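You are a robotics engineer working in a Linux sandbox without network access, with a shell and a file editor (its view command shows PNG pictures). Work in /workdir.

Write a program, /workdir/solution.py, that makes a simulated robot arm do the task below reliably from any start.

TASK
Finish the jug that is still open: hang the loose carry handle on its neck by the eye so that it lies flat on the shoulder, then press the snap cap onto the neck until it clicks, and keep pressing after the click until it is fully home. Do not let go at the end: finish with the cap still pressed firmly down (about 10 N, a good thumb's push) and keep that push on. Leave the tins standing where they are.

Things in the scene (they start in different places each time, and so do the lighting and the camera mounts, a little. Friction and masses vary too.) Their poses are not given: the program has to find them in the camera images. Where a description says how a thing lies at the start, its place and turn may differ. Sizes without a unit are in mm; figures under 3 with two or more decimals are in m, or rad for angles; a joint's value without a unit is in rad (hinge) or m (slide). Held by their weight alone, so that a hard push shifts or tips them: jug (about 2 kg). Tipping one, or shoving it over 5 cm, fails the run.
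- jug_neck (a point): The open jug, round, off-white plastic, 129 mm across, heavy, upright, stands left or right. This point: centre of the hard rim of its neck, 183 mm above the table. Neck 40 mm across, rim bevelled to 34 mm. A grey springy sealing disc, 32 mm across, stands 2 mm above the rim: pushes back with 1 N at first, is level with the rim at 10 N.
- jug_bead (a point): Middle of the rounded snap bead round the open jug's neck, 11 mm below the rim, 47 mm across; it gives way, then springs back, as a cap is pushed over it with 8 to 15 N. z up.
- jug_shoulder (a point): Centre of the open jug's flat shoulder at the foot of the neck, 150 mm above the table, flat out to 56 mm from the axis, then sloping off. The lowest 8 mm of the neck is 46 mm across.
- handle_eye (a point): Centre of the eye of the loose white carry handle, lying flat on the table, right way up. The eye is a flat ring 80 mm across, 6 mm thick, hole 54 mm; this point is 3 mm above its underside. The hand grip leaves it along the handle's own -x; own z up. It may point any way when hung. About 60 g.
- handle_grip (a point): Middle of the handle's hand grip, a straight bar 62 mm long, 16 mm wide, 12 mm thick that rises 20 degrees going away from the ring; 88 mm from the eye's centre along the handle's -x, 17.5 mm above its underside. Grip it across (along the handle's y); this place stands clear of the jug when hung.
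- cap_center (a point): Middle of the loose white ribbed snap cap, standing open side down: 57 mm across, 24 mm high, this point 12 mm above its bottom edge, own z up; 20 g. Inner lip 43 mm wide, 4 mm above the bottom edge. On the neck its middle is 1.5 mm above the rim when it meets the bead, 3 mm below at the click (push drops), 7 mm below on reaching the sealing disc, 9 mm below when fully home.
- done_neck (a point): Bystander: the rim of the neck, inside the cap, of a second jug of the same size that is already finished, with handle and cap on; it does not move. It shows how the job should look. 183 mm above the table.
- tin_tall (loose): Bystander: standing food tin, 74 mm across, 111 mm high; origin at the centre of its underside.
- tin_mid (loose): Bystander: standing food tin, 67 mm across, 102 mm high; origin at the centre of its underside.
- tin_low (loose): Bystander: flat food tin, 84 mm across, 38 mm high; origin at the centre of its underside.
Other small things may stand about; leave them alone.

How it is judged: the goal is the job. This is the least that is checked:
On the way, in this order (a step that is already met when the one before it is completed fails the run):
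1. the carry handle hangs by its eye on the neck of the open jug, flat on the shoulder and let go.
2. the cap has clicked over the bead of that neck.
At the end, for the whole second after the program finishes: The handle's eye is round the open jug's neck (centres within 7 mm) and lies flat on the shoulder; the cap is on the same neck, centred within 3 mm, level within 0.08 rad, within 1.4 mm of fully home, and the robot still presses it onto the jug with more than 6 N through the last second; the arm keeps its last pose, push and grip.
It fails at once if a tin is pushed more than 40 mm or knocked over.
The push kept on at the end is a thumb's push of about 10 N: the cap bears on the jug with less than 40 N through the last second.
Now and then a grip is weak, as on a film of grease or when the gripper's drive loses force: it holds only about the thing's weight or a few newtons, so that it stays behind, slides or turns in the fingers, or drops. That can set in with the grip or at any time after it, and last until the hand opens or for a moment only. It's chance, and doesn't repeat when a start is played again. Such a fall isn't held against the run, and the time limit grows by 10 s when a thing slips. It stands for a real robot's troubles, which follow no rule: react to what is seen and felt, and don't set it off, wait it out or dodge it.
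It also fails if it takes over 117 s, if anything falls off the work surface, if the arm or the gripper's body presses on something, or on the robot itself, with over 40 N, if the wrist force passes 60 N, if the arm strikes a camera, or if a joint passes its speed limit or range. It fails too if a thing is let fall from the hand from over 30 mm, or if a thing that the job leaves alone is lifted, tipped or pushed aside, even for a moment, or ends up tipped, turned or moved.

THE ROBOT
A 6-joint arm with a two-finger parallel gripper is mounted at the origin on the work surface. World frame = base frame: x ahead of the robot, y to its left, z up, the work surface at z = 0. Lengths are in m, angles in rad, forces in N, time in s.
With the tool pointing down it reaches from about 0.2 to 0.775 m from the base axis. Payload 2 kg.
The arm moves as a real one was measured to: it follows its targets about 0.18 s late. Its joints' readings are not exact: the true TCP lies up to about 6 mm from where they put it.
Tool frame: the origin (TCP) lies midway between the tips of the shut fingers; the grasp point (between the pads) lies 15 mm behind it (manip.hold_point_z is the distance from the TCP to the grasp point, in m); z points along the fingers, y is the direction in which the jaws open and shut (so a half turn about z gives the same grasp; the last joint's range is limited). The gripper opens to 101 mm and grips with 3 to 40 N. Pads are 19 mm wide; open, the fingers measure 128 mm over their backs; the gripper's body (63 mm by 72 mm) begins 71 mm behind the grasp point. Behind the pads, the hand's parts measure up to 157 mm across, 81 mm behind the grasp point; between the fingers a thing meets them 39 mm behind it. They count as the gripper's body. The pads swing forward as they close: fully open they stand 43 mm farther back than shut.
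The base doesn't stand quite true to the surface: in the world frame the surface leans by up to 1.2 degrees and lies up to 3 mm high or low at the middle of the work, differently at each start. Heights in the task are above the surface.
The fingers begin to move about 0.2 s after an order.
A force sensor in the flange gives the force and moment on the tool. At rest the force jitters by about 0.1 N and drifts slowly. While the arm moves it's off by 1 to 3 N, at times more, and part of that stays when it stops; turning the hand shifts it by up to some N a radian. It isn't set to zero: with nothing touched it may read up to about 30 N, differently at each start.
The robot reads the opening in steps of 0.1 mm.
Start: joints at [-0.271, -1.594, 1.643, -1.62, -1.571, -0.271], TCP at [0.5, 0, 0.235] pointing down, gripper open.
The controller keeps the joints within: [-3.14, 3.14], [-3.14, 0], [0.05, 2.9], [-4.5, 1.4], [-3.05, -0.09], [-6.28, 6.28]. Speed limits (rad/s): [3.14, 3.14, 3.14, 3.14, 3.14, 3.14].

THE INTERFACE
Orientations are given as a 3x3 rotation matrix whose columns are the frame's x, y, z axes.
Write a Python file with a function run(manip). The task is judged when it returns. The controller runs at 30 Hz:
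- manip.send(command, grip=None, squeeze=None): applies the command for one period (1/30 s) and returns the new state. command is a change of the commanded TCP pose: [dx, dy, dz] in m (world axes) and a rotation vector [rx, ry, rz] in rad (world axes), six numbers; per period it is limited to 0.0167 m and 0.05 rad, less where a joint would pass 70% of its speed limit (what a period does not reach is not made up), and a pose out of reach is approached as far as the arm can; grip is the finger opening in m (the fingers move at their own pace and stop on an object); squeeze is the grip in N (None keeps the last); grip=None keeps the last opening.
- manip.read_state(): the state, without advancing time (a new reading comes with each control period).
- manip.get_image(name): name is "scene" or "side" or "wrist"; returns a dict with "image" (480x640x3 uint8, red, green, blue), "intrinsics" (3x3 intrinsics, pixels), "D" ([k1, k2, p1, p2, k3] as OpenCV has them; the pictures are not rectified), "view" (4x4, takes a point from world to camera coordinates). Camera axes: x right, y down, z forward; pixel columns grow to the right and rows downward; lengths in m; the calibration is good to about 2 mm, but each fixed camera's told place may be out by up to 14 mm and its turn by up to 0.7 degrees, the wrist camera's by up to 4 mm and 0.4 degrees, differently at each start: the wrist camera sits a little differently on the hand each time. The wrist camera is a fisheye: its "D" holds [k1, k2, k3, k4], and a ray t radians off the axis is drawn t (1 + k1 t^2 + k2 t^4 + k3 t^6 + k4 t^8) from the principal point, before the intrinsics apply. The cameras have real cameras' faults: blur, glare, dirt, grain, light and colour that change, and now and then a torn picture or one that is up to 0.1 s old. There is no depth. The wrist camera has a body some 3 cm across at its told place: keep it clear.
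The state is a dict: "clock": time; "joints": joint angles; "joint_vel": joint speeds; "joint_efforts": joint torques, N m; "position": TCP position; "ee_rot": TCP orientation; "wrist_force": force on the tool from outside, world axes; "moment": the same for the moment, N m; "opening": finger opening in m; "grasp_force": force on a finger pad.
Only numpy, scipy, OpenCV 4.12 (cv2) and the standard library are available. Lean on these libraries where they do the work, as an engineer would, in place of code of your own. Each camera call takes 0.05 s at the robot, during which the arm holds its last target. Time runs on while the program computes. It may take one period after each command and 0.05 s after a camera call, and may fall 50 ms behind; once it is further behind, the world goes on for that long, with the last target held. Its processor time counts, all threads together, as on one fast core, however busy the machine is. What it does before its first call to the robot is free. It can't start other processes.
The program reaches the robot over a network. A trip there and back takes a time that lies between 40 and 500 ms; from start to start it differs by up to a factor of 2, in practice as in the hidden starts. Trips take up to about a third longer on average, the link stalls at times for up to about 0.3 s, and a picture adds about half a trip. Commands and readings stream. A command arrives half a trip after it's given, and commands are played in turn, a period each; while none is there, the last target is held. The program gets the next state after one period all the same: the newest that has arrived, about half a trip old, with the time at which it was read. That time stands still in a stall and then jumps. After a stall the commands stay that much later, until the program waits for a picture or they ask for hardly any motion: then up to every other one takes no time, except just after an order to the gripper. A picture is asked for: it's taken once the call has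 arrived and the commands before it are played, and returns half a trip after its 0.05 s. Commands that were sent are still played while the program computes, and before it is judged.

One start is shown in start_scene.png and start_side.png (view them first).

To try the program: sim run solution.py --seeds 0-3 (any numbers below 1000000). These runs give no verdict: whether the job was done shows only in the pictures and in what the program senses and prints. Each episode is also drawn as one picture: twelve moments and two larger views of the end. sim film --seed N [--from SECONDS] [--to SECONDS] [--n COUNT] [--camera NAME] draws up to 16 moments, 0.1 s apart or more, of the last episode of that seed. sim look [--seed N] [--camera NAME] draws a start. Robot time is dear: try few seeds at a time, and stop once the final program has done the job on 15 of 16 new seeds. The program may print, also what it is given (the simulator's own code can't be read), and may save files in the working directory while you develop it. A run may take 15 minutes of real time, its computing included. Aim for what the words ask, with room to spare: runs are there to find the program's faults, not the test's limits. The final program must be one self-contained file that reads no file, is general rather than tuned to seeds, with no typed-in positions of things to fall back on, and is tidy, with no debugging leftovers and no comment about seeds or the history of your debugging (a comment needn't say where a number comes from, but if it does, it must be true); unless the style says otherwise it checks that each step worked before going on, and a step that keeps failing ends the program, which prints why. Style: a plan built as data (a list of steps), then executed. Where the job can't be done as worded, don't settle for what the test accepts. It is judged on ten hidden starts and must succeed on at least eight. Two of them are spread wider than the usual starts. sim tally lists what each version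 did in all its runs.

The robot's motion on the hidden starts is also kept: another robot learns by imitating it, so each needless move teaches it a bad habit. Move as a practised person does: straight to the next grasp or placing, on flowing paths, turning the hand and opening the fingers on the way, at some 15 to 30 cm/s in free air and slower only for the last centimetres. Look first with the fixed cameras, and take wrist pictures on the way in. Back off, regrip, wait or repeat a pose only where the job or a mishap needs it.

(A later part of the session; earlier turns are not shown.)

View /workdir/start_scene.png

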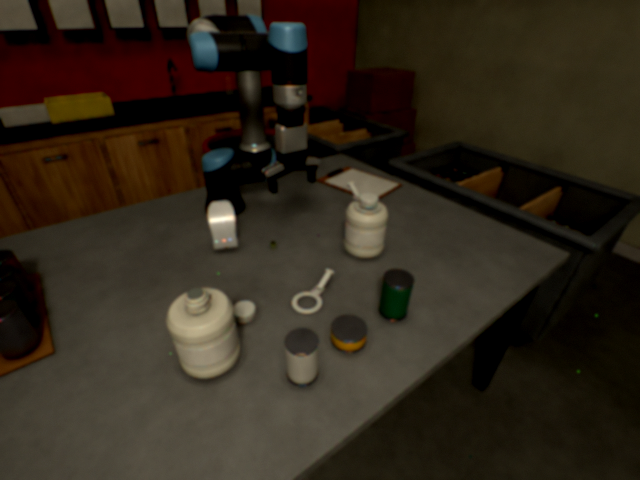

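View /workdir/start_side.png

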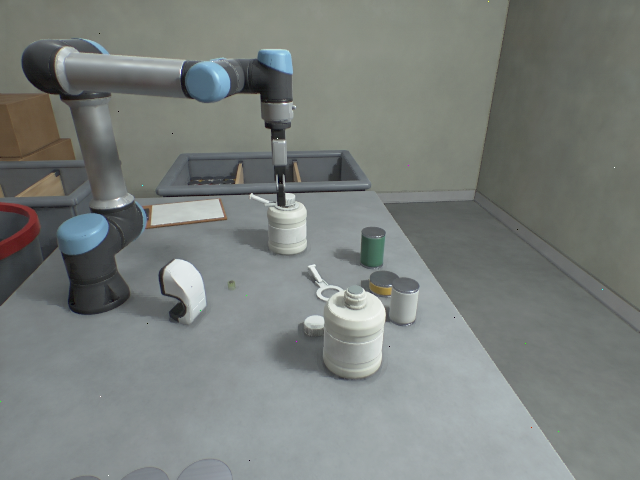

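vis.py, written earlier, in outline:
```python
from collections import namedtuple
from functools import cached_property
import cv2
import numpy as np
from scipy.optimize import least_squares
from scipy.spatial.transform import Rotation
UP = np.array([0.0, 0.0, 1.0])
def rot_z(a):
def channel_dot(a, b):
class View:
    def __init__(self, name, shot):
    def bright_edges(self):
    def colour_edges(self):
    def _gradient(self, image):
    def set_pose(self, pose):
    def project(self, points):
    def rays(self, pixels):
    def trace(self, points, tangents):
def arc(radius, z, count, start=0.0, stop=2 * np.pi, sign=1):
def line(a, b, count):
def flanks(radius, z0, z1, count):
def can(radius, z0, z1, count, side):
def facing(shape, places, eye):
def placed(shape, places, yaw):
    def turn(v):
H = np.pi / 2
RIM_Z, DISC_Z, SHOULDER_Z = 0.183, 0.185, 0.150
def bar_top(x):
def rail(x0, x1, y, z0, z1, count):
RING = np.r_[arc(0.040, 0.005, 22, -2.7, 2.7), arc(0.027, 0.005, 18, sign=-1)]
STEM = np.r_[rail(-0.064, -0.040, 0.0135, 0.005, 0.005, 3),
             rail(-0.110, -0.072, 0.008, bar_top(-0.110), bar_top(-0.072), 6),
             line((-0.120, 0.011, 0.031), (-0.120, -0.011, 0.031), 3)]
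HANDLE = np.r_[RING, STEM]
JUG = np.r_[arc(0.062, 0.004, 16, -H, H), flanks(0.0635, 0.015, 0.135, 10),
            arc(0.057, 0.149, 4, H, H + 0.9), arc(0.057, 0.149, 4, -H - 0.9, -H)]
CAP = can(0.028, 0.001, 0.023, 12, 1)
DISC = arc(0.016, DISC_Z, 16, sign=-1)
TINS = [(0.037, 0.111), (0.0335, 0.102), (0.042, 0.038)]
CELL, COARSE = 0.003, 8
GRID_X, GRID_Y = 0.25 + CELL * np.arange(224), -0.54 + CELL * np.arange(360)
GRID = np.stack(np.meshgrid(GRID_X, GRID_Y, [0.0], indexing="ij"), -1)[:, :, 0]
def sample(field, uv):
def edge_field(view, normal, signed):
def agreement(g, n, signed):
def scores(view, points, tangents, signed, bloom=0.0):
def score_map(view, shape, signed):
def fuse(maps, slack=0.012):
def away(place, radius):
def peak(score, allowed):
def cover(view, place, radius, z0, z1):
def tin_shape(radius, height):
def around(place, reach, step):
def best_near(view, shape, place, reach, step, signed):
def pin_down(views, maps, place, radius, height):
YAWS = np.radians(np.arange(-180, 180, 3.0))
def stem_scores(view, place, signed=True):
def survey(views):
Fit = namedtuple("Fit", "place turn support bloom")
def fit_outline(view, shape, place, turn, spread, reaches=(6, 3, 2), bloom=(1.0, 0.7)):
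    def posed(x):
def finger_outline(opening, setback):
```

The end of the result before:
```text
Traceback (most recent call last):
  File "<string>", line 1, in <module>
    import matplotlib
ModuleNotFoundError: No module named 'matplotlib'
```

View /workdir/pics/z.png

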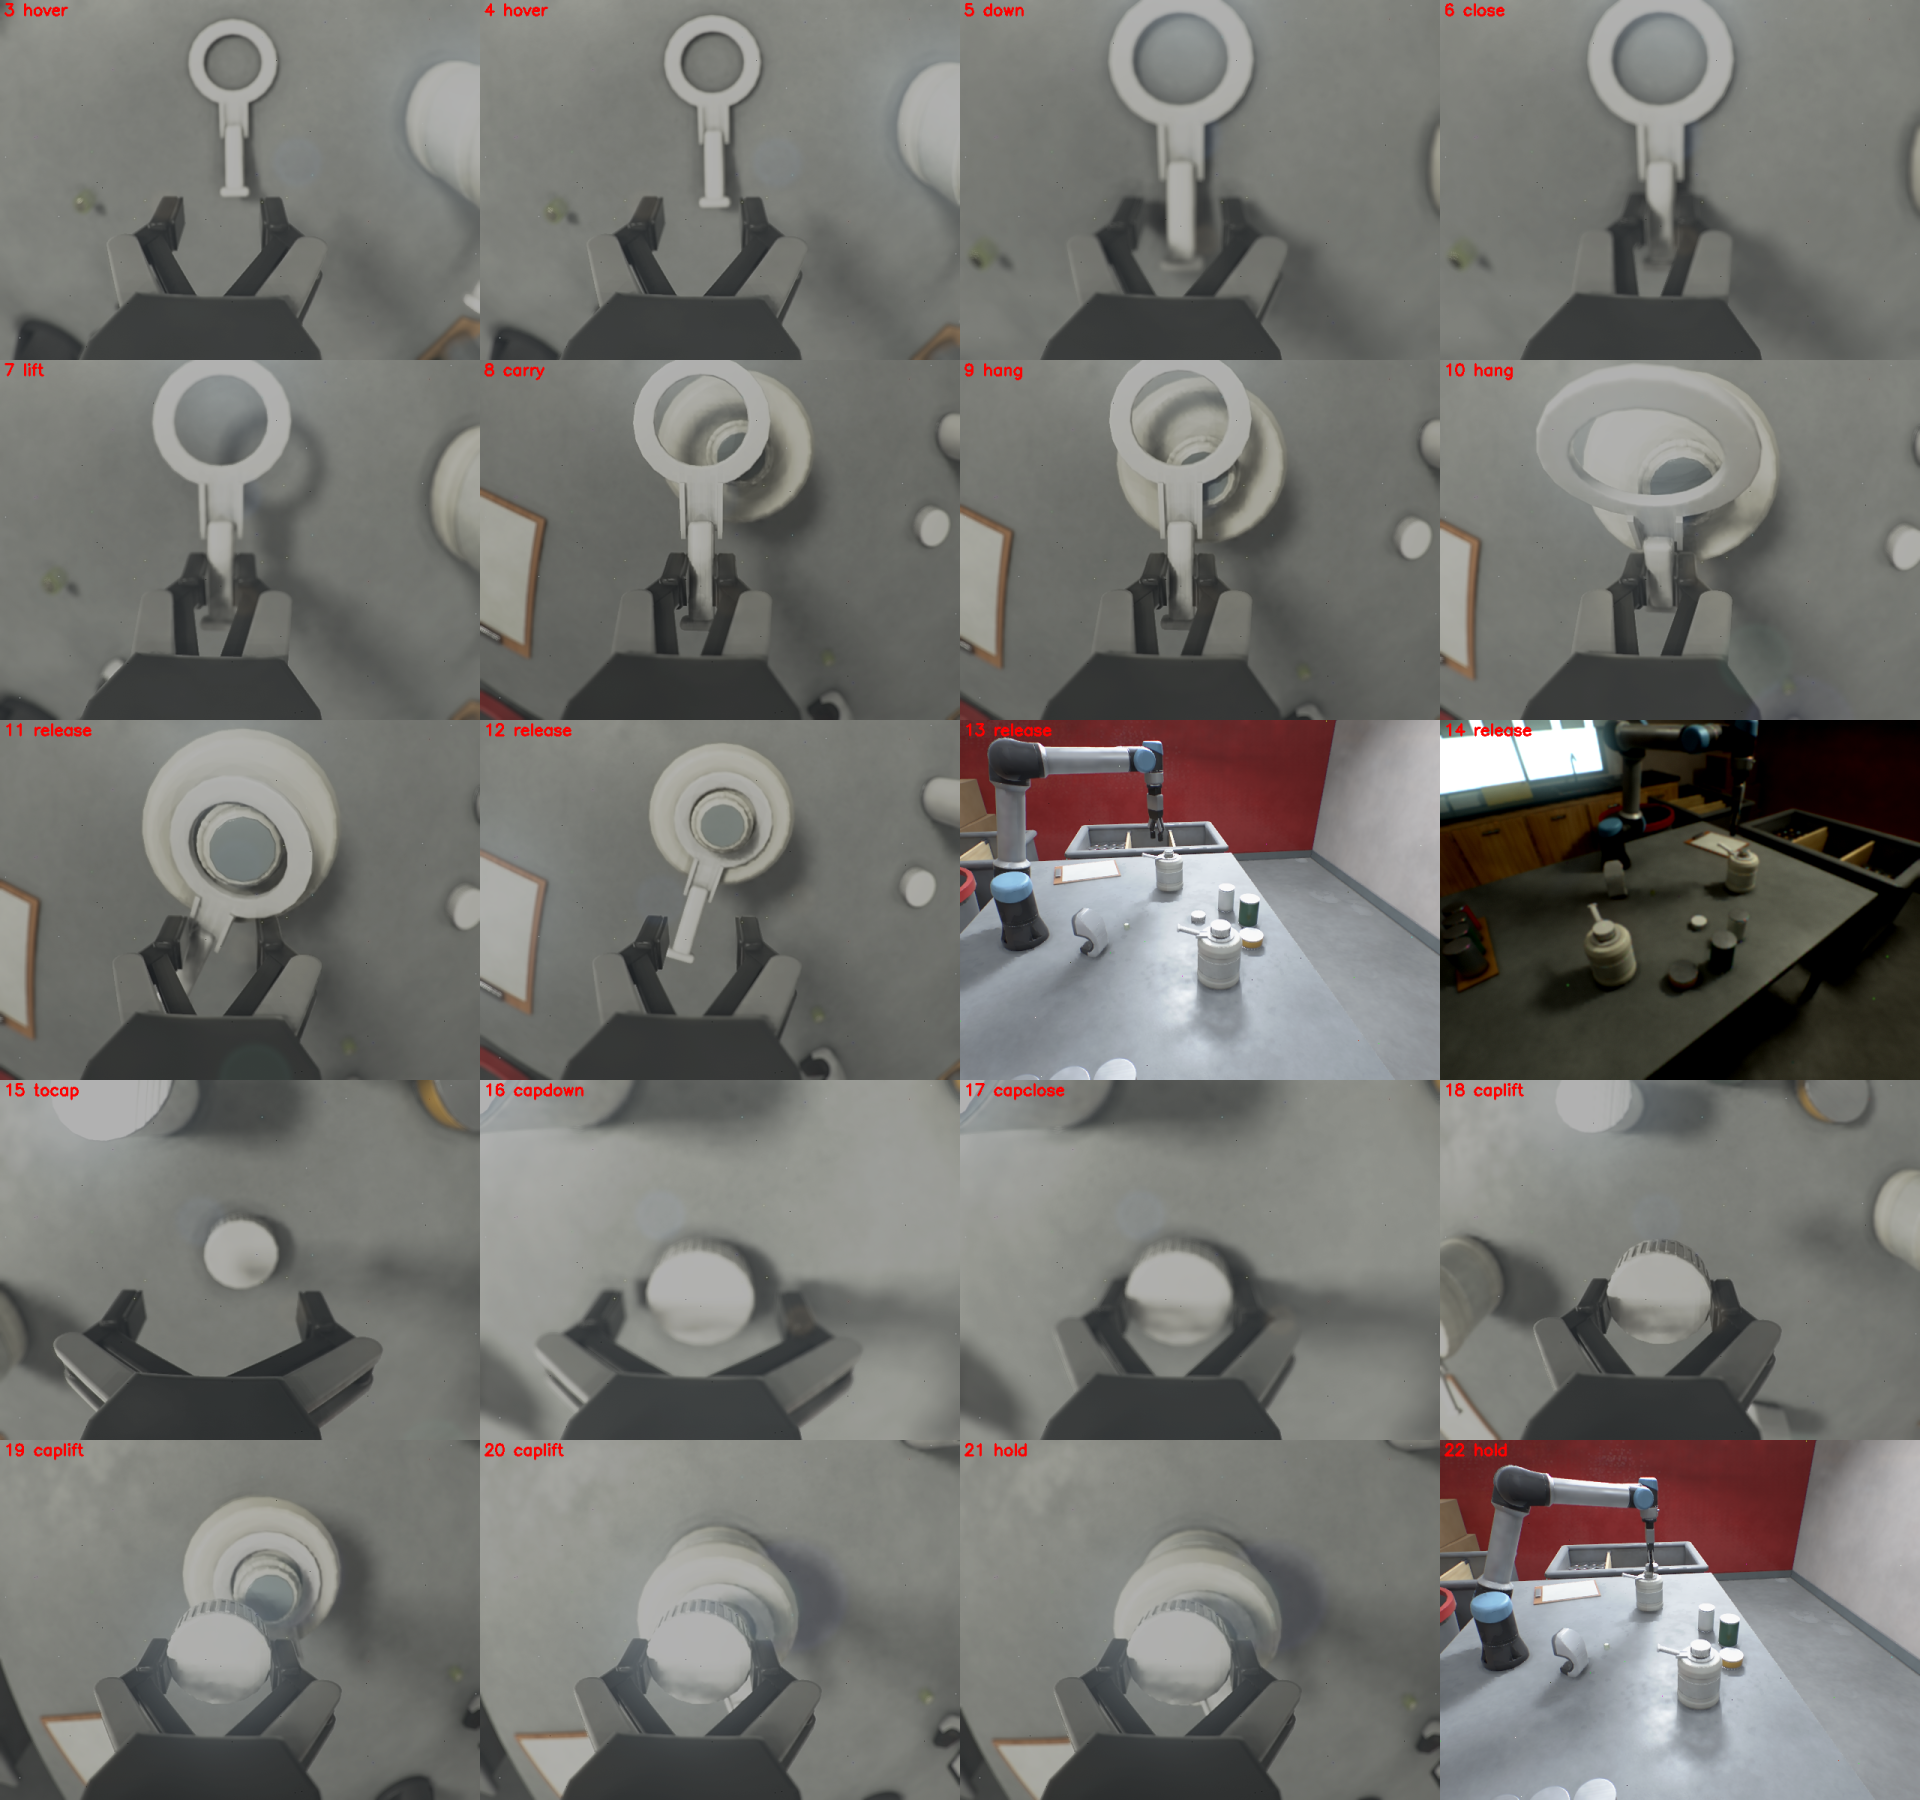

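```bash
cd /workdir; cat > lg.py <<'E'
import pickle,sys,numpy as np
np.set_printoptions(precision=2,suppress=True,linewidth=200,floatmode='fixed',sign=' ')
LOG,S=pickle.load(open(sys.argv[1],'rb'))
F0=LOG[0]['wrist_force'];M0=LOG[0]['moment']
for a in sys.argv[2:]:
    tag,st=a.split(':')
    for l in [l for l in LOG if l['tag']==tag][::int(st)]:
        print(tag,'%.2f'%l['clock'],'z %.2f'%(l['cmd'][2]*1e3),(l['position']-l['cmd'])*1e3,l['wrist_force']-F0,(l['moment']-M0)*10,'%.1f %.1f'%(l['opening']*1e3,l['grasp_force']))
E
python3 lg.py data/ex_6199.pkl down:3 close:2 lift:6 hang:5 release:3 capclose:3 caplift:8 press:3 hold:5
```

```text
down 4.19 z 98.96 [-0.01  0.06  1.05] [ 0.19  0.79  0.74] [-0.43  1.74 -0.28] 45.0 0.0
down 4.28 z 85.54 [-0.05  0.98 14.48] [ 0.30  0.73  0.85] [-0.66  1.68 -0.52] 45.0 0.0
down 4.38 z 62.36 [-0.14  2.56 37.68] [ 0.34  0.70  0.88] [-0.41  1.73 -0.49] 45.0 0.0
down 4.49 z 36.74 [-0.13  4.19 62.15] [-0.21  1.54  1.69] [-0.47  1.61 -0.52] 45.0 0.0
down 4.58 z 16.00 [  0.06   5.02  76.05] [-0.02  1.01  1.61] [-0.41  1.88 -0.57] 45.0 0.0
down 4.69 z 7.46 [  0.35   4.28  66.91] [ 0.21  0.34  2.44] [-0.41  1.69 -0.41] 45.0 0.0
down 4.78 z 7.46 [  0.48   2.85  46.75] [ 0.54  1.12  0.30] [-0.52  1.91 -0.41] 45.0 0.0
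down 4.89 z 7.46 [  0.32   1.36  23.46] [ 0.38 -0.15 -0.25] [-0.47  1.68 -0.56] 45.0 0.0
down 4.99 z 7.46 [-0.04  0.62  9.27] [-0.37  0.48 -2.02] [-0.55  1.86 -0.54] 45.0 0.0
close 5.42 z 7.46 [-0.00 -0.01  0.10] [-0.26  0.93  0.60] [-0.58  1.70 -0.54] 45.0 0.0
close 5.49 z 7.46 [ 0.01 -0.02  0.06] [ 0.04  0.95  0.58] [-0.33  1.93 -0.54] 45.0 0.0
close 5.56 z 7.46 [ 0.00 -0.01  0.03] [-0.13  0.93  0.76] [-0.49  1.84 -0.57] 45.0 0.0
close 5.62 z 7.46 [-0.00 -0.02  0.03] [-0.01  0.77  0.59] [-0.44  1.80 -0.43] 45.0 0.0
close 5.68 z 7.46 [ 0.00 -0.00  0.02] [-0.06  0.61  0.62] [-0.29  2.00 -0.50] 45.0 0.0
close 5.75 z 7.46 [ 0.02  0.00  0.02] [-0.06  0.60  0.63] [-0.43  1.68 -0.55] 45.0 0.0
close 5.83 z 7.46 [ 0.02 -0.01  0.02] [ 0.09  0.75  0.57] [-0.47  1.74 -0.59] 41.0 0.0
close 5.89 z 7.46 [ 0.02 -0.01  0.02] [-0.08  0.81  0.66] [-0.37  1.79 -0.44] 32.6 0.0
close 5.95 z 7.46 [ 0.01 -0.01  0.02] [-0.20  0.90  0.52] [-0.54  1.67 -0.43] 25.2 0.0
close 6.03 z 7.46 [ 0.02 -0.03  0.03] [-0.59  1.00  3.00] [-0.45  4.20 -0.31] 15.6 4.1
close 6.09 z 7.46 [ 0.13 -0.10  0.21] [-1.43  1.46  4.85] [ 1.48  5.37 -0.29] 14.3 35.7
close 6.16 z 7.46 [ 0.18 -0.10  0.24] [-1.13  1.35  4.61] [ 1.25  4.51 -0.33] 14.3 35.6
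close 6.22 z 7.46 [ 0.15 -0.07  0.22] [-1.02  1.32  4.65] [ 1.25  4.59 -0.27] 14.3 35.6
close 6.28 z 7.46 [ 0.14 -0.10  0.23] [-1.10  1.32  4.52] [ 1.16  4.81 -0.14] 14.3 35.6
close 6.36 z 7.46 [ 0.15 -0.08  0.23] [-1.09  1.12  4.43] [ 1.14  4.81 -0.11] 14.3 35.6
close 6.42 z 7.46 [ 0.16 -0.09  0.22] [-1.00  1.09  4.54] [ 1.04  4.62 -0.15] 14.3 35.6
close 6.49 z 7.46 [ 0.15 -0.07  0.23] [-1.07  1.21  4.78] [ 1.07  4.64 -0.03] 14.3 35.6
close 6.56 z 7.46 [ 0.17 -0.09  0.24] [-0.99  1.23  4.54] [ 1.23  4.57 -0.30] 14.3 35.6
close 6.62 z 7.46 [ 0.15 -0.08  0.23] [-1.09  1.17  4.59] [ 1.18  4.75 -0.16] 14.3 35.6
lift 6.99 z 8.23 [ 0.14 -0.07 -0.54] [-1.14  1.18  4.72] [ 1.32  4.85 -0.16] 14.3 35.6
lift 7.20 z 34.47 [  0.15  -0.08 -26.77] [-0.98  1.03  4.66] [ 1.28  4.62 -0.16] 14.3 35.6
lift 7.39 z 64.55 [ -0.22   0.09 -51.35] [-0.20  1.02 -1.76] [-0.19  1.76 -0.51] 15.8 4.1
lift 7.60 z 67.46 [  0.18  -0.10 -26.61] [ 0.78  0.35 -0.06] [-0.42  2.08 -0.50] 13.9 42.8
lift 8.13 z 68.06 [-0.01 -0.04 -0.76] [ 0.28  0.74 -0.74] [-0.45  2.14 -0.49] 13.9 42.8
lift 8.33 z 92.46 [ -0.04   0.01 -25.04] [ 0.16  0.63 -1.01] [-0.50  2.15 -0.32] 13.9 42.8
lift 8.53 z 138.90 [ -0.24   0.09 -66.64] [ 0.89  1.12 -1.60] [-0.42  2.13 -0.37] 13.9 42.8
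lift 8.73 z 188.50 [  0.11  -0.08 -88.46] [ 2.03  0.28 -3.33] [-0.37  2.20 -0.55] 13.9 42.8
lift 8.94 z 222.34 [  0.64  -0.37 -74.74] [-0.49  0.94 -1.42] [-0.45  2.10 -0.29] 13.9 42.8
hang 12.48 z 220.72 [-0.19  0.01  0.26] [ 0.45  0.42 -0.72] [-0.64  2.36 -0.60] 13.9 42.8
hang 12.64 z 212.47 [-5.11  1.67  8.50] [ 0.24  0.27 -0.56] [-0.49  2.15 -0.57] 13.9 42.8
hang 12.82 z 200.98 [-11.36   3.80  19.23] [-0.06  0.98  0.01] [-0.32  2.57 -0.39] 13.9 42.8
hang 12.98 z 196.72 [-9.96  3.38 16.87] [ 0.22  0.21 -0.20] [-0.62  2.19 -0.73] 13.9 42.8
hang 13.15 z 196.72 [-4.00  1.41  6.89] [-0.07  0.92  4.07] [ 0.79  1.79 -0.33] 13.9 43.3
hang 13.66 z 196.72 [ 0.24  0.38  1.42] [-5.07  0.17 15.04] [  0.28  13.93   0.49] 13.9 44.5
hang 13.82 z 196.52 [ 0.27  0.36  1.62] [-5.24 -0.21 15.03] [  0.18  14.36   0.33] 13.9 44.6
hang 13.99 z 190.77 [ 0.28  0.36  7.37] [-5.14  0.11 15.12] [  0.16  14.41   0.53] 13.9 44.6
hang 14.17 z 180.65 [  0.32   0.37  17.01] [-4.81 -0.41 16.42] [-1.24 14.91  0.31] 13.9 44.8
hang 14.33 z 171.01 [  0.28   0.20  21.95] [-7.56 -2.05 17.72] [-9.74 23.04 -0.32] 13.9 45.3
hang 14.49 z 166.72 [ 0.01 -0.05 17.63] [-9.25 -4.64 17.13] [-15.13  29.12  -0.46] 13.9 46.4
hang 14.67 z 165.22 [-0.04 -0.02  9.26] [-8.04 -2.74 16.39] [-11.80  24.71  -0.35] 13.9 48.4
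hang 14.83 z 163.72 [ 0.24  0.16  5.66] [-7.18 -2.07 17.05] [-6.94 17.83 -0.50] 13.9 50.0
hang 15.00 z 163.12 [ 0.37  0.26  4.10] [-6.26 -1.19 17.96] [-5.07 15.66 -0.41] 13.9 50.7
hang 15.16 z 163.12 [ 0.40  0.29  2.62] [-7.12 -1.15 18.27] [-5.52 17.40 -0.35] 13.9 51.1
hang 15.33 z 163.12 [ 0.34  0.26  1.70] [-7.07 -1.34 18.00] [-5.68 17.70 -0.30] 13.9 51.3
hang 15.49 z 163.12 [ 0.37  0.27  1.63] [-7.07 -1.59 18.66] [-6.00 18.39 -0.28] 13.9 51.4
release 15.98 z 163.12 [ 0.36  0.27  1.63] [-7.01 -1.50 18.47] [-6.04 18.32 -0.32] 13.9 51.4
release 16.07 z 163.12 [ 0.36  0.26  1.59] [-7.13 -1.46 18.63] [-5.95 18.40 -0.22] 13.9 51.4
release 16.18 z 163.12 [ 0.36  0.28  1.62] [-7.08 -1.69 18.55] [-6.10 18.48 -0.21] 13.9 51.4
release 16.28 z 163.12 [ 0.35  0.28  1.62] [-7.02 -1.46 18.37] [-6.02 18.42 -0.32] 13.9 51.4
release 16.38 z 163.12 [ 0.19  0.17  1.09] [ 0.14  0.72  0.53] [-0.65  2.12 -0.49] 18.0 0.0
release 16.48 z 163.12 [-0.02  0.00  0.10] [ 0.35  1.07  0.52] [-0.44  2.02 -0.54] 30.5 0.0
release 16.58 z 163.12 [-0.02 -0.00  0.00] [ 0.45  1.15  0.48] [-0.49  2.13 -0.49] 39.9 0.0
release 16.68 z 163.12 [ 0.05  0.01  0.07] [ 0.35  0.71  1.14] [-1.43  1.62 -0.28] 39.9 0.5
release 16.78 z 163.12 [ 0.00 -0.00  0.06] [ 0.14  0.62  0.96] [-0.98  3.02 -0.40] 39.9 0.3
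release 17.22 z 171.44 [ 0.02 -0.01 -8.24] [ 0.17  0.78  1.09] [-1.01  2.88 -0.44] 39.9 0.3
release 17.32 z 191.28 [  0.02  -0.00 -28.07] [ 0.08  0.76  0.92] [-1.21  3.00 -0.41] 39.9 0.3
release 17.43 z 214.96 [ -0.06  -0.04 -51.48] [ 0.27  0.93 -0.34] [-0.95  2.13 -0.45] 39.9 0.1
release 17.52 z 234.80 [ -0.19  -0.10 -67.31] [ 0.32  1.09 -1.39] [-0.53  2.17 -0.32] 39.9 0.0
release 17.62 z 243.12 [ -0.06  -0.04 -63.07] [ 0.86  0.43  0.11] [-0.43  2.06 -0.43] 39.9 0.0
release 17.73 z 243.12 [  0.32   0.10 -42.20] [-0.03  0.11 -1.41] [-0.21  1.96 -0.46] 39.9 0.0
release 17.82 z 243.12 [  0.54   0.20 -23.87] [ 1.12  1.05  0.37] [-0.18  2.03 -0.29] 39.9 0.0
release 17.93 z 243.12 [ 0.54  0.19 -8.84] [-0.49  0.69  0.42] [-0.27  2.18 -0.51] 39.9 0.0
capclose 23.77 z -3.43 [-0.00 -0.01  0.17] [ 0.13  0.07  0.57] [-0.00 -0.00 -0.08] 84.9 0.0
capclose 23.87 z -3.43 [ 0.00  0.01  0.06] [-0.04 -0.17  0.61] [ 0.07  0.07 -0.16] 84.9 0.0
capclose 23.98 z -3.43 [ 0.02 -0.02  0.05] [-0.14 -0.14  0.63] [-0.00  0.02 -0.12] 84.9 0.0
capclose 24.07 z -3.43 [-0.01 -0.04 -0.01] [-0.03 -0.13  0.69] [ 0.01 -0.10 -0.19] 84.9 0.0
capclose 24.17 z -3.43 [ 0.01 -0.01  0.02] [ 0.19 -0.03  0.24] [ 0.01 -0.17 -0.04] 82.1 0.0
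capclose 24.24 z -3.43 [ 0.01 -0.01  0.01] [ 0.11  0.06  0.25] [-0.13 -0.20 -0.07] 72.7 0.0
capclose 24.37 z -3.43 [ 0.03 -0.03  0.03] [-6.20  0.23 23.65] [ 2.57 19.26 -0.04] 57.1 16.9
capclose 24.47 z -3.43 [ 0.43 -0.05  0.59] [-0.83 -0.31  6.72] [ 1.07  2.64  0.01] 56.3 41.0
capclose 24.57 z -3.43 [ 0.41 -0.06  0.57] [-0.73 -0.18  6.81] [ 1.19  2.45 -0.01] 56.3 41.0
capclose 24.67 z -3.43 [ 0.42 -0.08  0.58] [-0.83 -0.30  6.79] [ 1.01  2.43 -0.14] 56.3 41.0
capclose 24.77 z -3.43 [ 0.43 -0.06  0.59] [-0.75 -0.10  6.84] [ 1.09  2.34 -0.25] 56.3 41.0
capclose 24.88 z -3.43 [ 0.42 -0.03  0.59] [-0.72 -0.19  6.83] [ 1.11  2.56 -0.12] 56.3 41.0
capclose 24.98 z -3.43 [ 0.42 -0.04  0.60] [-0.77 -0.21  6.86] [ 1.16  2.51  0.01] 56.3 41.0
caplift 25.34 z -3.01 [ 0.44 -0.07  0.18] [-0.77 -0.33  6.70] [ 1.01  2.41  0.00] 56.3 41.0
caplift 25.62 z 26.31 [  0.36  -0.03 -29.09] [ 0.50 -0.25  2.16] [ 0.38 -1.66 -0.21] 56.3 40.7
caplift 25.88 z 85.53 [ -0.14  -0.01 -73.46] [ 0.31 -0.39 -1.66] [ 0.23 -0.16 -0.08] 56.2 41.4
caplift 26.15 z 151.87 [  0.38  -0.06 -89.58] [-0.70  0.14 -1.94] [ 0.05  0.02 -0.20] 56.2 41.4
caplift 26.42 z 202.55 [  0.76  -0.12 -75.56] [ 0.83  0.53 -0.44] [-0.07 -0.11 -0.05] 56.2 41.4
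caplift 27.02 z 216.55 [ 0.46 -0.99 -1.58] [-0.08 -0.24 -1.18] [ 0.28  0.03 -0.11] 56.2 41.4
caplift 27.29 z 216.18 [  7.12 -21.99   0.26] [-0.01 -0.46 -0.87] [-0.16 -0.26 -0.06] 56.2 41.4
caplift 27.55 z 215.43 [ 17.26 -53.26   0.90] [-0.21 -1.36 -0.37] [-0.60 -0.16 -0.03] 56.2 41.4
caplift 27.82 z 214.45 [ 24.23 -74.21   1.25] [-1.05 -1.73 -1.01] [-0.19 -0.23  0.18] 56.2 41.4
caplift 28.08 z 213.36 [ 28.57 -86.86   1.55] [-0.40 -0.85  0.43] [-0.12 -0.27 -0.07] 56.2 41.4
caplift 28.35 z 212.30 [ 28.69 -86.94   1.51] [-0.02 -1.27  1.52] [ 0.09 -0.01 -0.05] 56.2 41.4
caplift 28.62 z 211.42 [ 24.47 -73.97   1.30] [ 0.99 -0.60 -0.93] [ 0.26 -0.03 -0.20] 56.2 41.4
caplift 28.89 z 210.84 [ 17.23 -51.98   0.85] [-0.27  0.56 -1.18] [ 0.78  0.04 -0.07] 56.2 41.4
caplift 29.15 z 210.70 [  6.96 -20.98   0.36] [ 0.31 -0.35  0.19] [ 0.75  0.11 -0.16] 56.2 41.4
caplift 29.42 z 210.70 [ 0.77 -2.35  0.03] [ 0.26 -0.46 -0.20] [ 0.41  0.02 -0.22] 56.2 41.4
caplift 30.04 z 205.17 [-12.13   7.21   5.54] [-0.21 -0.58 -0.16] [ 0.11  0.07 -0.05] 56.2 41.4
caplift 30.31 z 195.19 [-28.27  16.98  13.03] [-0.51 -0.26 -0.13] [ 0.56  0.55 -0.21] 56.2 41.4
caplift 30.57 z 194.99 [-7.32  4.40  3.28] [ 0.30 -0.92 -0.57] [-0.27 -0.77 -0.05] 56.2 41.4
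press 31.02 z 194.99 [-0.07  0.02  0.01] [-0.44 -0.32 -0.15] [ 0.30 -0.22 -0.20] 56.2 41.4
press 31.12 z 194.99 [-0.03 -0.01 -0.00] [-0.14 -0.10 -0.07] [ 0.14 -0.27 -0.09] 56.2 41.4
press 31.23 z 194.59 [-0.03  0.01  0.40] [-0.18 -0.13 -0.25] [ 0.11 -0.05 -0.13] 56.2 41.4
press 31.32 z 193.39 [-0.00 -0.02  1.59] [-0.16 -0.10 -0.11] [ 0.08 -0.07 -0.03] 56.2 41.4
press 31.43 z 192.19 [-0.01  0.00  2.79] [-0.26  0.13 -0.07] [ 0.11 -0.04 -0.06] 56.2 41.4
press 31.52 z 190.99 [ 0.02 -0.02  3.82] [-0.07 -0.14 -0.15] [-0.01 -0.19 -0.17] 56.2 41.4
press 31.62 z 189.79 [ 0.01 -0.01  4.27] [-0.30 -0.18 -0.01] [ 0.10  0.11 -0.07] 56.2 41.4
press 31.73 z 188.59 [ 0.01  0.00  4.33] [-0.29  0.11  0.37] [ 0.07 -0.20  0.09] 56.2 41.4
press 31.82 z 187.39 [ 0.01 -0.03  4.39] [ 0.16  0.03 -0.01] [ 0.02  0.08 -0.11] 56.2 41.4
press 31.93 z 186.19 [-0.00 -0.01  4.39] [-0.10  0.34  0.14] [-0.02  0.00 -0.01] 56.2 41.4
press 32.02 z 184.99 [ 0.01 -0.02  4.42] [-0.47  0.37  0.12] [-0.01 -0.04 -0.19] 56.2 41.4
press 32.12 z 184.63 [-0.02 -0.01  3.65] [-0.45 -0.21 -0.39] [ 0.09 -0.19 -0.03] 56.2 41.4
press 32.23 z 184.27 [-0.00 -0.00  2.71] [-0.16  0.01  0.19] [ 0.16  0.08 -0.14] 56.2 41.4
press 32.32 z 183.91 [ 0.04  0.00  2.16] [-0.11  0.09  2.65] [-0.90  0.86 -0.03] 56.2 41.6
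press 32.42 z 183.55 [ 0.13  0.02  1.98] [-0.54 -0.44  4.78] [-2.00  2.32  0.01] 56.2 41.8
press 32.52 z 183.19 [ 0.17  0.01  1.95] [-1.01 -0.62  6.08] [-2.62  3.01  0.01] 56.2 41.8
press 32.62 z 182.83 [ 0.22  0.01  2.01] [-1.54 -1.13  7.08] [-3.16  3.67 -0.13] 56.2 41.9
press 32.73 z 182.47 [ 0.24  0.03  2.10] [-1.46 -0.76  8.30] [-3.60  4.24 -0.04] 56.2 42.0
press 32.82 z 182.11 [ 0.26  0.03  2.20] [-1.42 -0.97  8.88] [-3.99  4.53 -0.11] 56.2 42.1
press 32.92 z 181.75 [ 0.32  0.05  2.35] [-1.95 -1.03 10.90] [-4.91  5.26 -0.13] 56.2 42.2
press 33.02 z 181.39 [ 0.38  0.05  2.54] [-2.09 -1.09 12.95] [-6.02  6.79 -0.34] 56.2 42.4
press 33.12 z 181.03 [ 0.44  0.08  2.77] [-2.41 -1.31 14.81] [-7.04  8.13 -0.43] 56.2 42.5
press 33.23 z 180.67 [ 0.51  0.07  2.96] [-2.85 -1.72 16.77] [-8.43  9.35 -0.40] 56.2 42.7
press 33.33 z 180.31 [ 0.56  0.10  3.16] [-3.11 -1.77 18.99] [-9.38 10.77 -0.42] 56.2 42.8
hold 33.42 z 180.07 [ 0.63  0.10  3.26] [-3.30 -1.97 20.92] [-10.59  11.94  -0.31] 56.2 43.0
hold 33.58 z 180.07 [ 0.73  0.10  3.00] [-4.01 -2.15 24.25] [-12.35  13.60  -0.64] 56.2 43.3
hold 33.76 z 180.07 [ 0.81  0.12  2.74] [-3.97 -2.59 25.72] [-12.54  13.83  -0.53] 56.2 43.4
hold 33.92 z 180.07 [ 0.83  0.14  2.70] [-4.01 -2.37 26.00] [-12.71  13.85  -0.59] 56.2 43.4
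hold 34.09 z 180.07 [ 0.85  0.14  2.74] [-3.89 -2.51 26.12] [-12.97  14.22  -0.50] 56.2 43.4
hold 34.26 z 180.07 [ 0.83  0.12  2.68] [-3.90 -2.37 26.23] [-13.01  14.18  -0.52] 56.2 43.4
hold 34.42 z 180.07 [ 0.84  0.13  2.69] [-4.22 -2.33 26.11] [-12.84  14.21  -0.66] 56.2 43.4
hold 34.59 z 180.07 [ 0.85  0.12  2.70] [-3.85 -2.28 25.99] [-13.09  14.21  -0.58] 56.2 43.4
hold 34.76 z 180.07 [ 0.84  0.11  2.70] [-4.03 -2.32 26.02] [-13.18  14.19  -0.68] 56.2 43.4
hold 34.92 z 180.07 [ 0.86  0.12  2.70] [-4.01 -2.66 26.08] [-12.96  14.39  -0.47] 56.2 43.4
hold 35.09 z 180.07 [ 0.82  0.14  2.68] [-3.86 -2.53 26.22] [-12.99  14.29  -0.55] 56.2 43.4
hold 35.25 z 180.07 [ 0.82  0.13  2.67] [-4.02 -2.44 25.95] [-12.90  14.28  -0.51] 56.2 43.4
hold 35.42 z 180.07 [ 0.82  0.13  2.68] [-4.09 -2.50 26.04] [-12.92  14.20  -0.33] 56.2 43.4
hold 35.58 z 180.07 [ 0.84  0.12  2.69] [-3.93 -2.39 26.16] [-12.95  14.12  -0.82] 56.2 43.4
```

```bash
cd /workdir; cat > t5.py <<'E'
from vis import *
import pickle
LOG,S=pickle.load(open('data/ex_6199.pkl','rb'))
def Z(i,x,y,w=200): return cv2.resize(np.clip(S[i]['image'][y:y+w,x:x+w,::-1]*1.4,0,255).astype(np.uint8),(600,600),interpolation=cv2.INTER_CUBIC)
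cv2.imwrite('pics/z.png',np.vstack([np.hstack([Z(11,220,60),Z(12,220,30),Z(19,250,90)]),np.hstack([Z(15,220,130),Z(17,195,190),Z(18,195,190)])]))
v=View('wrist',S[12]);print(S[12]['image'][140,270:380,1]); print(S[4]['image'][82,235:385,1])
E
python3 t5.py
```

View /workdir/pics/z.png

```text
[163 161 160 159 159 157 157 156 146 120  95 116 157 166 164 159 153 152
 158 166 170 170 170 166 147 128 126 127 127 127 127 127 126 126 126 126
 126 125 125 125 125 125 125 125 124 125 125 125 125 125 125 125 125 125
 125 125 125 125 125 125 125 125 124 124 124 125 125 125 125 126 126 126
 125 125 126 126 126 126 126 125 121 116 136 155 161 162 155 129 107  99
 103 112 119 106  75  52  65  76  91 108 127 138 143 150 156 161 164 166
 166 168]
[124 122 122 121 119 117 116 112 110 111 129 151 164 170 173 175 175 175
 175 174 174 174 174 174 174 174 174 174 173 170 162 146 123  97  71  62
  67  78  88  97 104 110 114 116 116 117 117 117 117 117 117 119 120 121
 123 123 125 126 126 125 126 126 125 126 126 126 125 125 125 125 125 125
 125 125 125 125 125 126 125 125 126 126 126 126 127 127 127 127 127 127
 127 127 126 125 125 124 123 123 121 121 121 121 121 123 122 121 121 120
 117 114 111 108 104 101  98 102 123 150 163 170 173 175 175 175 175 175
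 175 175 175 175 175 175 175 176 175 174 168 161 143 121 103  95 101 107
 112 116 118 120 121 122]
```

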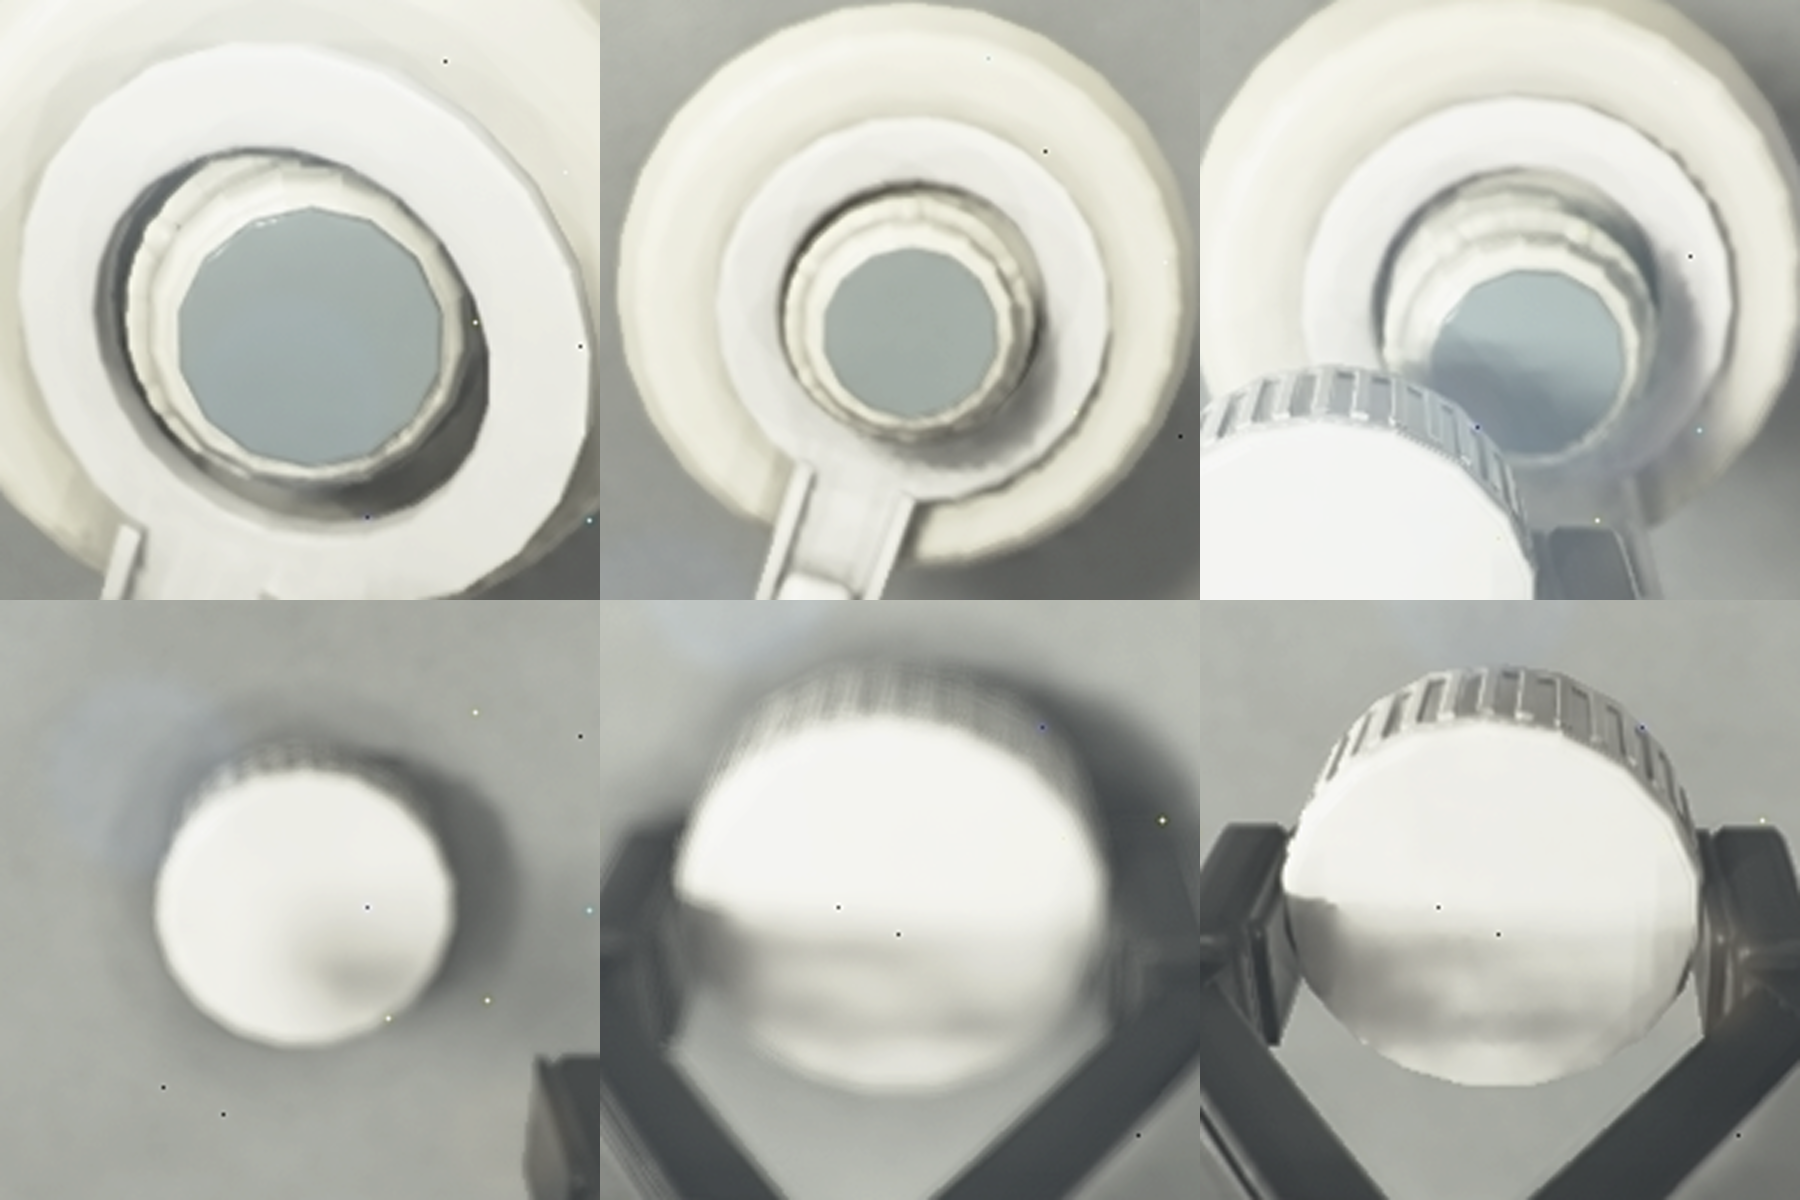

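```bash
cd /workdir; cat > t5.py <<'E'
from vis import *
import pickle
np.set_printoptions(precision=4,suppress=True,linewidth=200)
LOG,S=pickle.load(open('data/ex_6199.pkl','rb'))
M,f=calibrate_wrist(View('wrist',S[2]),S[2]['state'])
def W(i):
    v=View('wrist',S[i]);v.set_pose(v.pose@M);return v
jug=np.array([.5455,.3907,0])
for i in (8,9,10,11,12,19):
    v=W(i);p,s=best_near(v,DISC,jug,.045,.001,True)
    f=fit_outline(v,arc(.0158,0,60,sign=-1),p+DISC_Z*UP,np.eye(3),[.005,.005,.01,.01,.01,.001]);print(i,s,p,f.place,f.support,f.bloom,v.eye)
    print(best_near(v,arc(.0645,.132,40),jug,.045,.001,True))
for n,i in(('side',0),('scene',1),('side',13),('scene',14)):
    print(n,best_near(View(n,S[i]),JUG,jug,.045,.001,False))
print(best_near(W(2),JUG,jug,.045,.001,False))
E
python3 t5.py
```

```text
8 0.3771633207798004 [0.5395 0.3547 0.    ] [0.5398 0.3561 0.1965] 0.6333333333333333 0.6233317298158445 [0.5519 0.3811 0.3955]
(array([0.5385, 0.3577, 0.    ]), 0.33681219816207886)
9 0.2268502414226532 [0.5465 0.3897 0.    ] [0.5463 0.3895 0.1856] 0.26666666666666666 0.9894089953204911 [0.566  0.3766 0.3732]
(array([0.5365, 0.3557, 0.    ]), 0.336201012134552)
10 0.26846057176589966 [0.5295 0.4017 0.    ] [0.5308 0.4008 0.1897] 0.31666666666666665 0.8906691100931121 [0.5662 0.3765 0.3396]
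(array([0.5365, 0.3537, 0.    ]), 0.3140411376953125)
11 0.42029309272766113 [0.5375 0.3557 0.    ] [0.5402 0.3562 0.1954] 0.9666666666666667 0.8135155852243943 [0.5663 0.3764 0.3378]
(array([0.5365, 0.3537, 0.    ]), 0.3203587532043457)
12 0.7284672260284424 [0.5385 0.3547 0.    ] [0.5401 0.3556 0.1952] 1.0 0.6277676853487786 [0.5664 0.3764 0.4166]
(array([0.5385, 0.3577, 0.    ]), 0.48887068033218384)
19 0.5746157765388489 [0.5375 0.3547 0.    ] [0.541  0.3557 0.1959] 0.8 0.5135105663788604 [0.6031 0.3747 0.3853]
(array([0.5405, 0.3577, 0.    ]), 0.3137463927268982)
side (array([0.5475, 0.3937, 0.    ]), 0.6458449363708496)
scene (array([0.5145, 0.3857, 0.    ]), 0.40965595841407776)
side (array([0.5475, 0.3937, 0.    ]), 0.6475390791893005)
scene (array([0.5145, 0.3857, 0.    ]), 0.3668001890182495)
(array([0.5365, 0.3617, 0.    ]), 0.25587451457977295)
```

```bash
cd /workdir; cat > t6.py <<'E'
from vis import *
import pickle
np.set_printoptions(precision=4,suppress=True,linewidth=200)
LOG,S=pickle.load(open('data/ex_6199.pkl','rb'))
M,f=calibrate_wrist(View('wrist',S[2]),S[2]['state'])
def W(i):
    v=View('wrist',S[i]);v.set_pose(v.pose@M);return v
T=np.eye(4);T[:3,:3]=S[2]['state']['ee_rot'];T[:3,3]=S[2]['state']['position'];HE=np.linalg.inv(T)@W(2).pose
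for i in (2,4,7,12,15,18,19):
    v=W(i);T=v.pose@np.linalg.inv(HE);w=S[i]['state']['opening']
    sb=np.arange(-.005,.05,.0002);sc=[]
    for b in sb:
        sh=finger_outline(w,b);sc.append(scores(v,(sh[:,:3]@T[:3,:3].T+T[:3,3])[None],sh[:,3:]@T[:3,:3].T,True,2.2)[0])
    print(i,w,sb[np.argmax(sc)],max(sc), T[:3,3]-S[i]['state']['position'])
out=[]
for i in (15,16,17,18,19,20):
    v=W(i);T=v.pose@np.linalg.inv(HE)
    p0=np.array([.6278,.0467,0]) if i<18 else T[:3,3]+[0,0,.003]
    sh=arc(.0275,.024,60)
    p,s=best_near(v,sh,p0,.006,.0005,True)
    f=fit_outline(v,sh,p,np.eye(3),[.005,.005,.01,.001,.001,.001],bloom=(.7,.3));print(i,s,f.place,f.place-T[:3,3],f.support,f.bloom)
    im=cv2.resize(np.clip(v.image[...,::-1]*1.4,0,255).astype(np.uint8),None,fx=3,fy=3,interpolation=cv2.INTER_CUBIC)
    for q in v.project(np.r_[sh,arc(.0285,0,30,-H,H)][:,:3]+f.place): cv2.circle(im,tuple(np.round(q*3+1).astype(int)),2,(0,0,255),-1)
    c=(v.project(f.place+.02*UP)*3).astype(int);out.append(im[c[1]-280:c[1]+280,c[0]-280:c[0]+280])
cv2.imwrite('pics/z.png',np.vstack([np.hstack(out[:3]),np.hstack(out[3:])]))
for i in (3,4,5,6,7,8,9):
    v=W(i);T=v.pose@np.linalg.inv(HE);y=S[i]['yaw']
    p=np.array([.5543,-.064,0.001]) if i<7 else T[:3,3]+rot_z(y)@[.088,0,-.012]
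    f=fit_outline(v,HANDLE,p,rot_z(y),[.005,.005,.01,.02,.1,.03],bloom=(.7,.5));print(i,f.place,(f.place-T[:3,3])@rot_z(y),Rotation.from_matrix(f.turn).as_euler('xyz'),f.support,f.bloom)
E
python3 t6.py
```

View /workdir/pics/z.png

```text
2 0.100724 0.04319999999999992 0.8106283 [-0.  0.  0.]
4 0.044997999999999996 0.005799999999999981 0.6998792 [0. 0. 0.]
7 0.013857 0.00019999999999999098 0.43256906 [ 0.0001 -0.     -0.0007]
12 0.039931999999999995 0.004999999999999983 0.7112088 [ 0.0001  0.     -0.0009]
15 0.08492999999999999 0.02399999999999995 0.771876 [-0.      0.      0.0002]
18 0.056172999999999994 0.008999999999999977 0.57739425 [ 0.0002 -0.     -0.0105]
19 0.056172999999999994 0.009399999999999974 0.4968864 [ 0.     -0.0001 -0.    ]
15 0.3690601885318756 [0.6322 0.0454 0.0083] [ 0.0012 -0.0116 -0.072 ] 0.9166666666666666 0.7602922025114505
16 0.2506715655326843 [0.6331 0.0456 0.0084] [ 0.0081 -0.0006  0.0106] 0.6833333333333333 0.7315672353575946
17 0.2137952297925949 [0.6326 0.0464 0.0062] [0.0072 0.0004 0.0091] 0.65 0.6982572755721078
18 0.3435792922973633 [0.6308 0.0466 0.2092] [0.0054 0.0006 0.0063] 0.5333333333333333 0.7132879523464621
19 0.329413503408432 [0.5209 0.3863 0.2177] [0.0059 0.0005 0.0071] 0.5 0.7284955831659181
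20 0.3090418577194214 [0.5548 0.3661 0.2022] [0.0059 0.0004 0.007 ] 0.45 0.7369447432266473
3 [ 0.5541 -0.0643 -0.0002] [ 0.0846 -0.0039 -0.123 ] [0.0184 0.0305 0.5374] 0.9508196721311475 0.5811020721324007
4 [ 0.5542 -0.0642  0.0009] [ 0.0851 -0.0042 -0.0991] [0.0089 0.0158 0.5382] 0.8852459016393442 0.5848128754639653
5 [ 0.5543 -0.0637  0.0011] [ 0.0882  0.0003 -0.0076] [-0.0133 -0.0545  0.5415] 0.7377049180327869 1.00726174301842
6 [ 0.5545 -0.0637  0.0016] [ 0.0883  0.0005 -0.0061] [-0.0324 -0.0467  0.5366] 0.7049180327868853 1.110443059109259
7 [ 0.5535 -0.0644  0.0535] [ 0.0872  0.0003 -0.013 ] [-0.0273 -0.022   0.5338] 0.7213114754098361 0.3284582102987327
8 [0.5445 0.3899 0.2085] [ 0.0872  0.0003 -0.0125] [-0.0401 -0.0392  0.6174] 0.6065573770491803 -0.21004108640746488
9 [0.56   0.3869 0.1919] [ 0.0887  0.0008 -0.0065] [-0.0203 -0.0299  0.621 ] 0.6229508196721312 -0.4633709248271072
```

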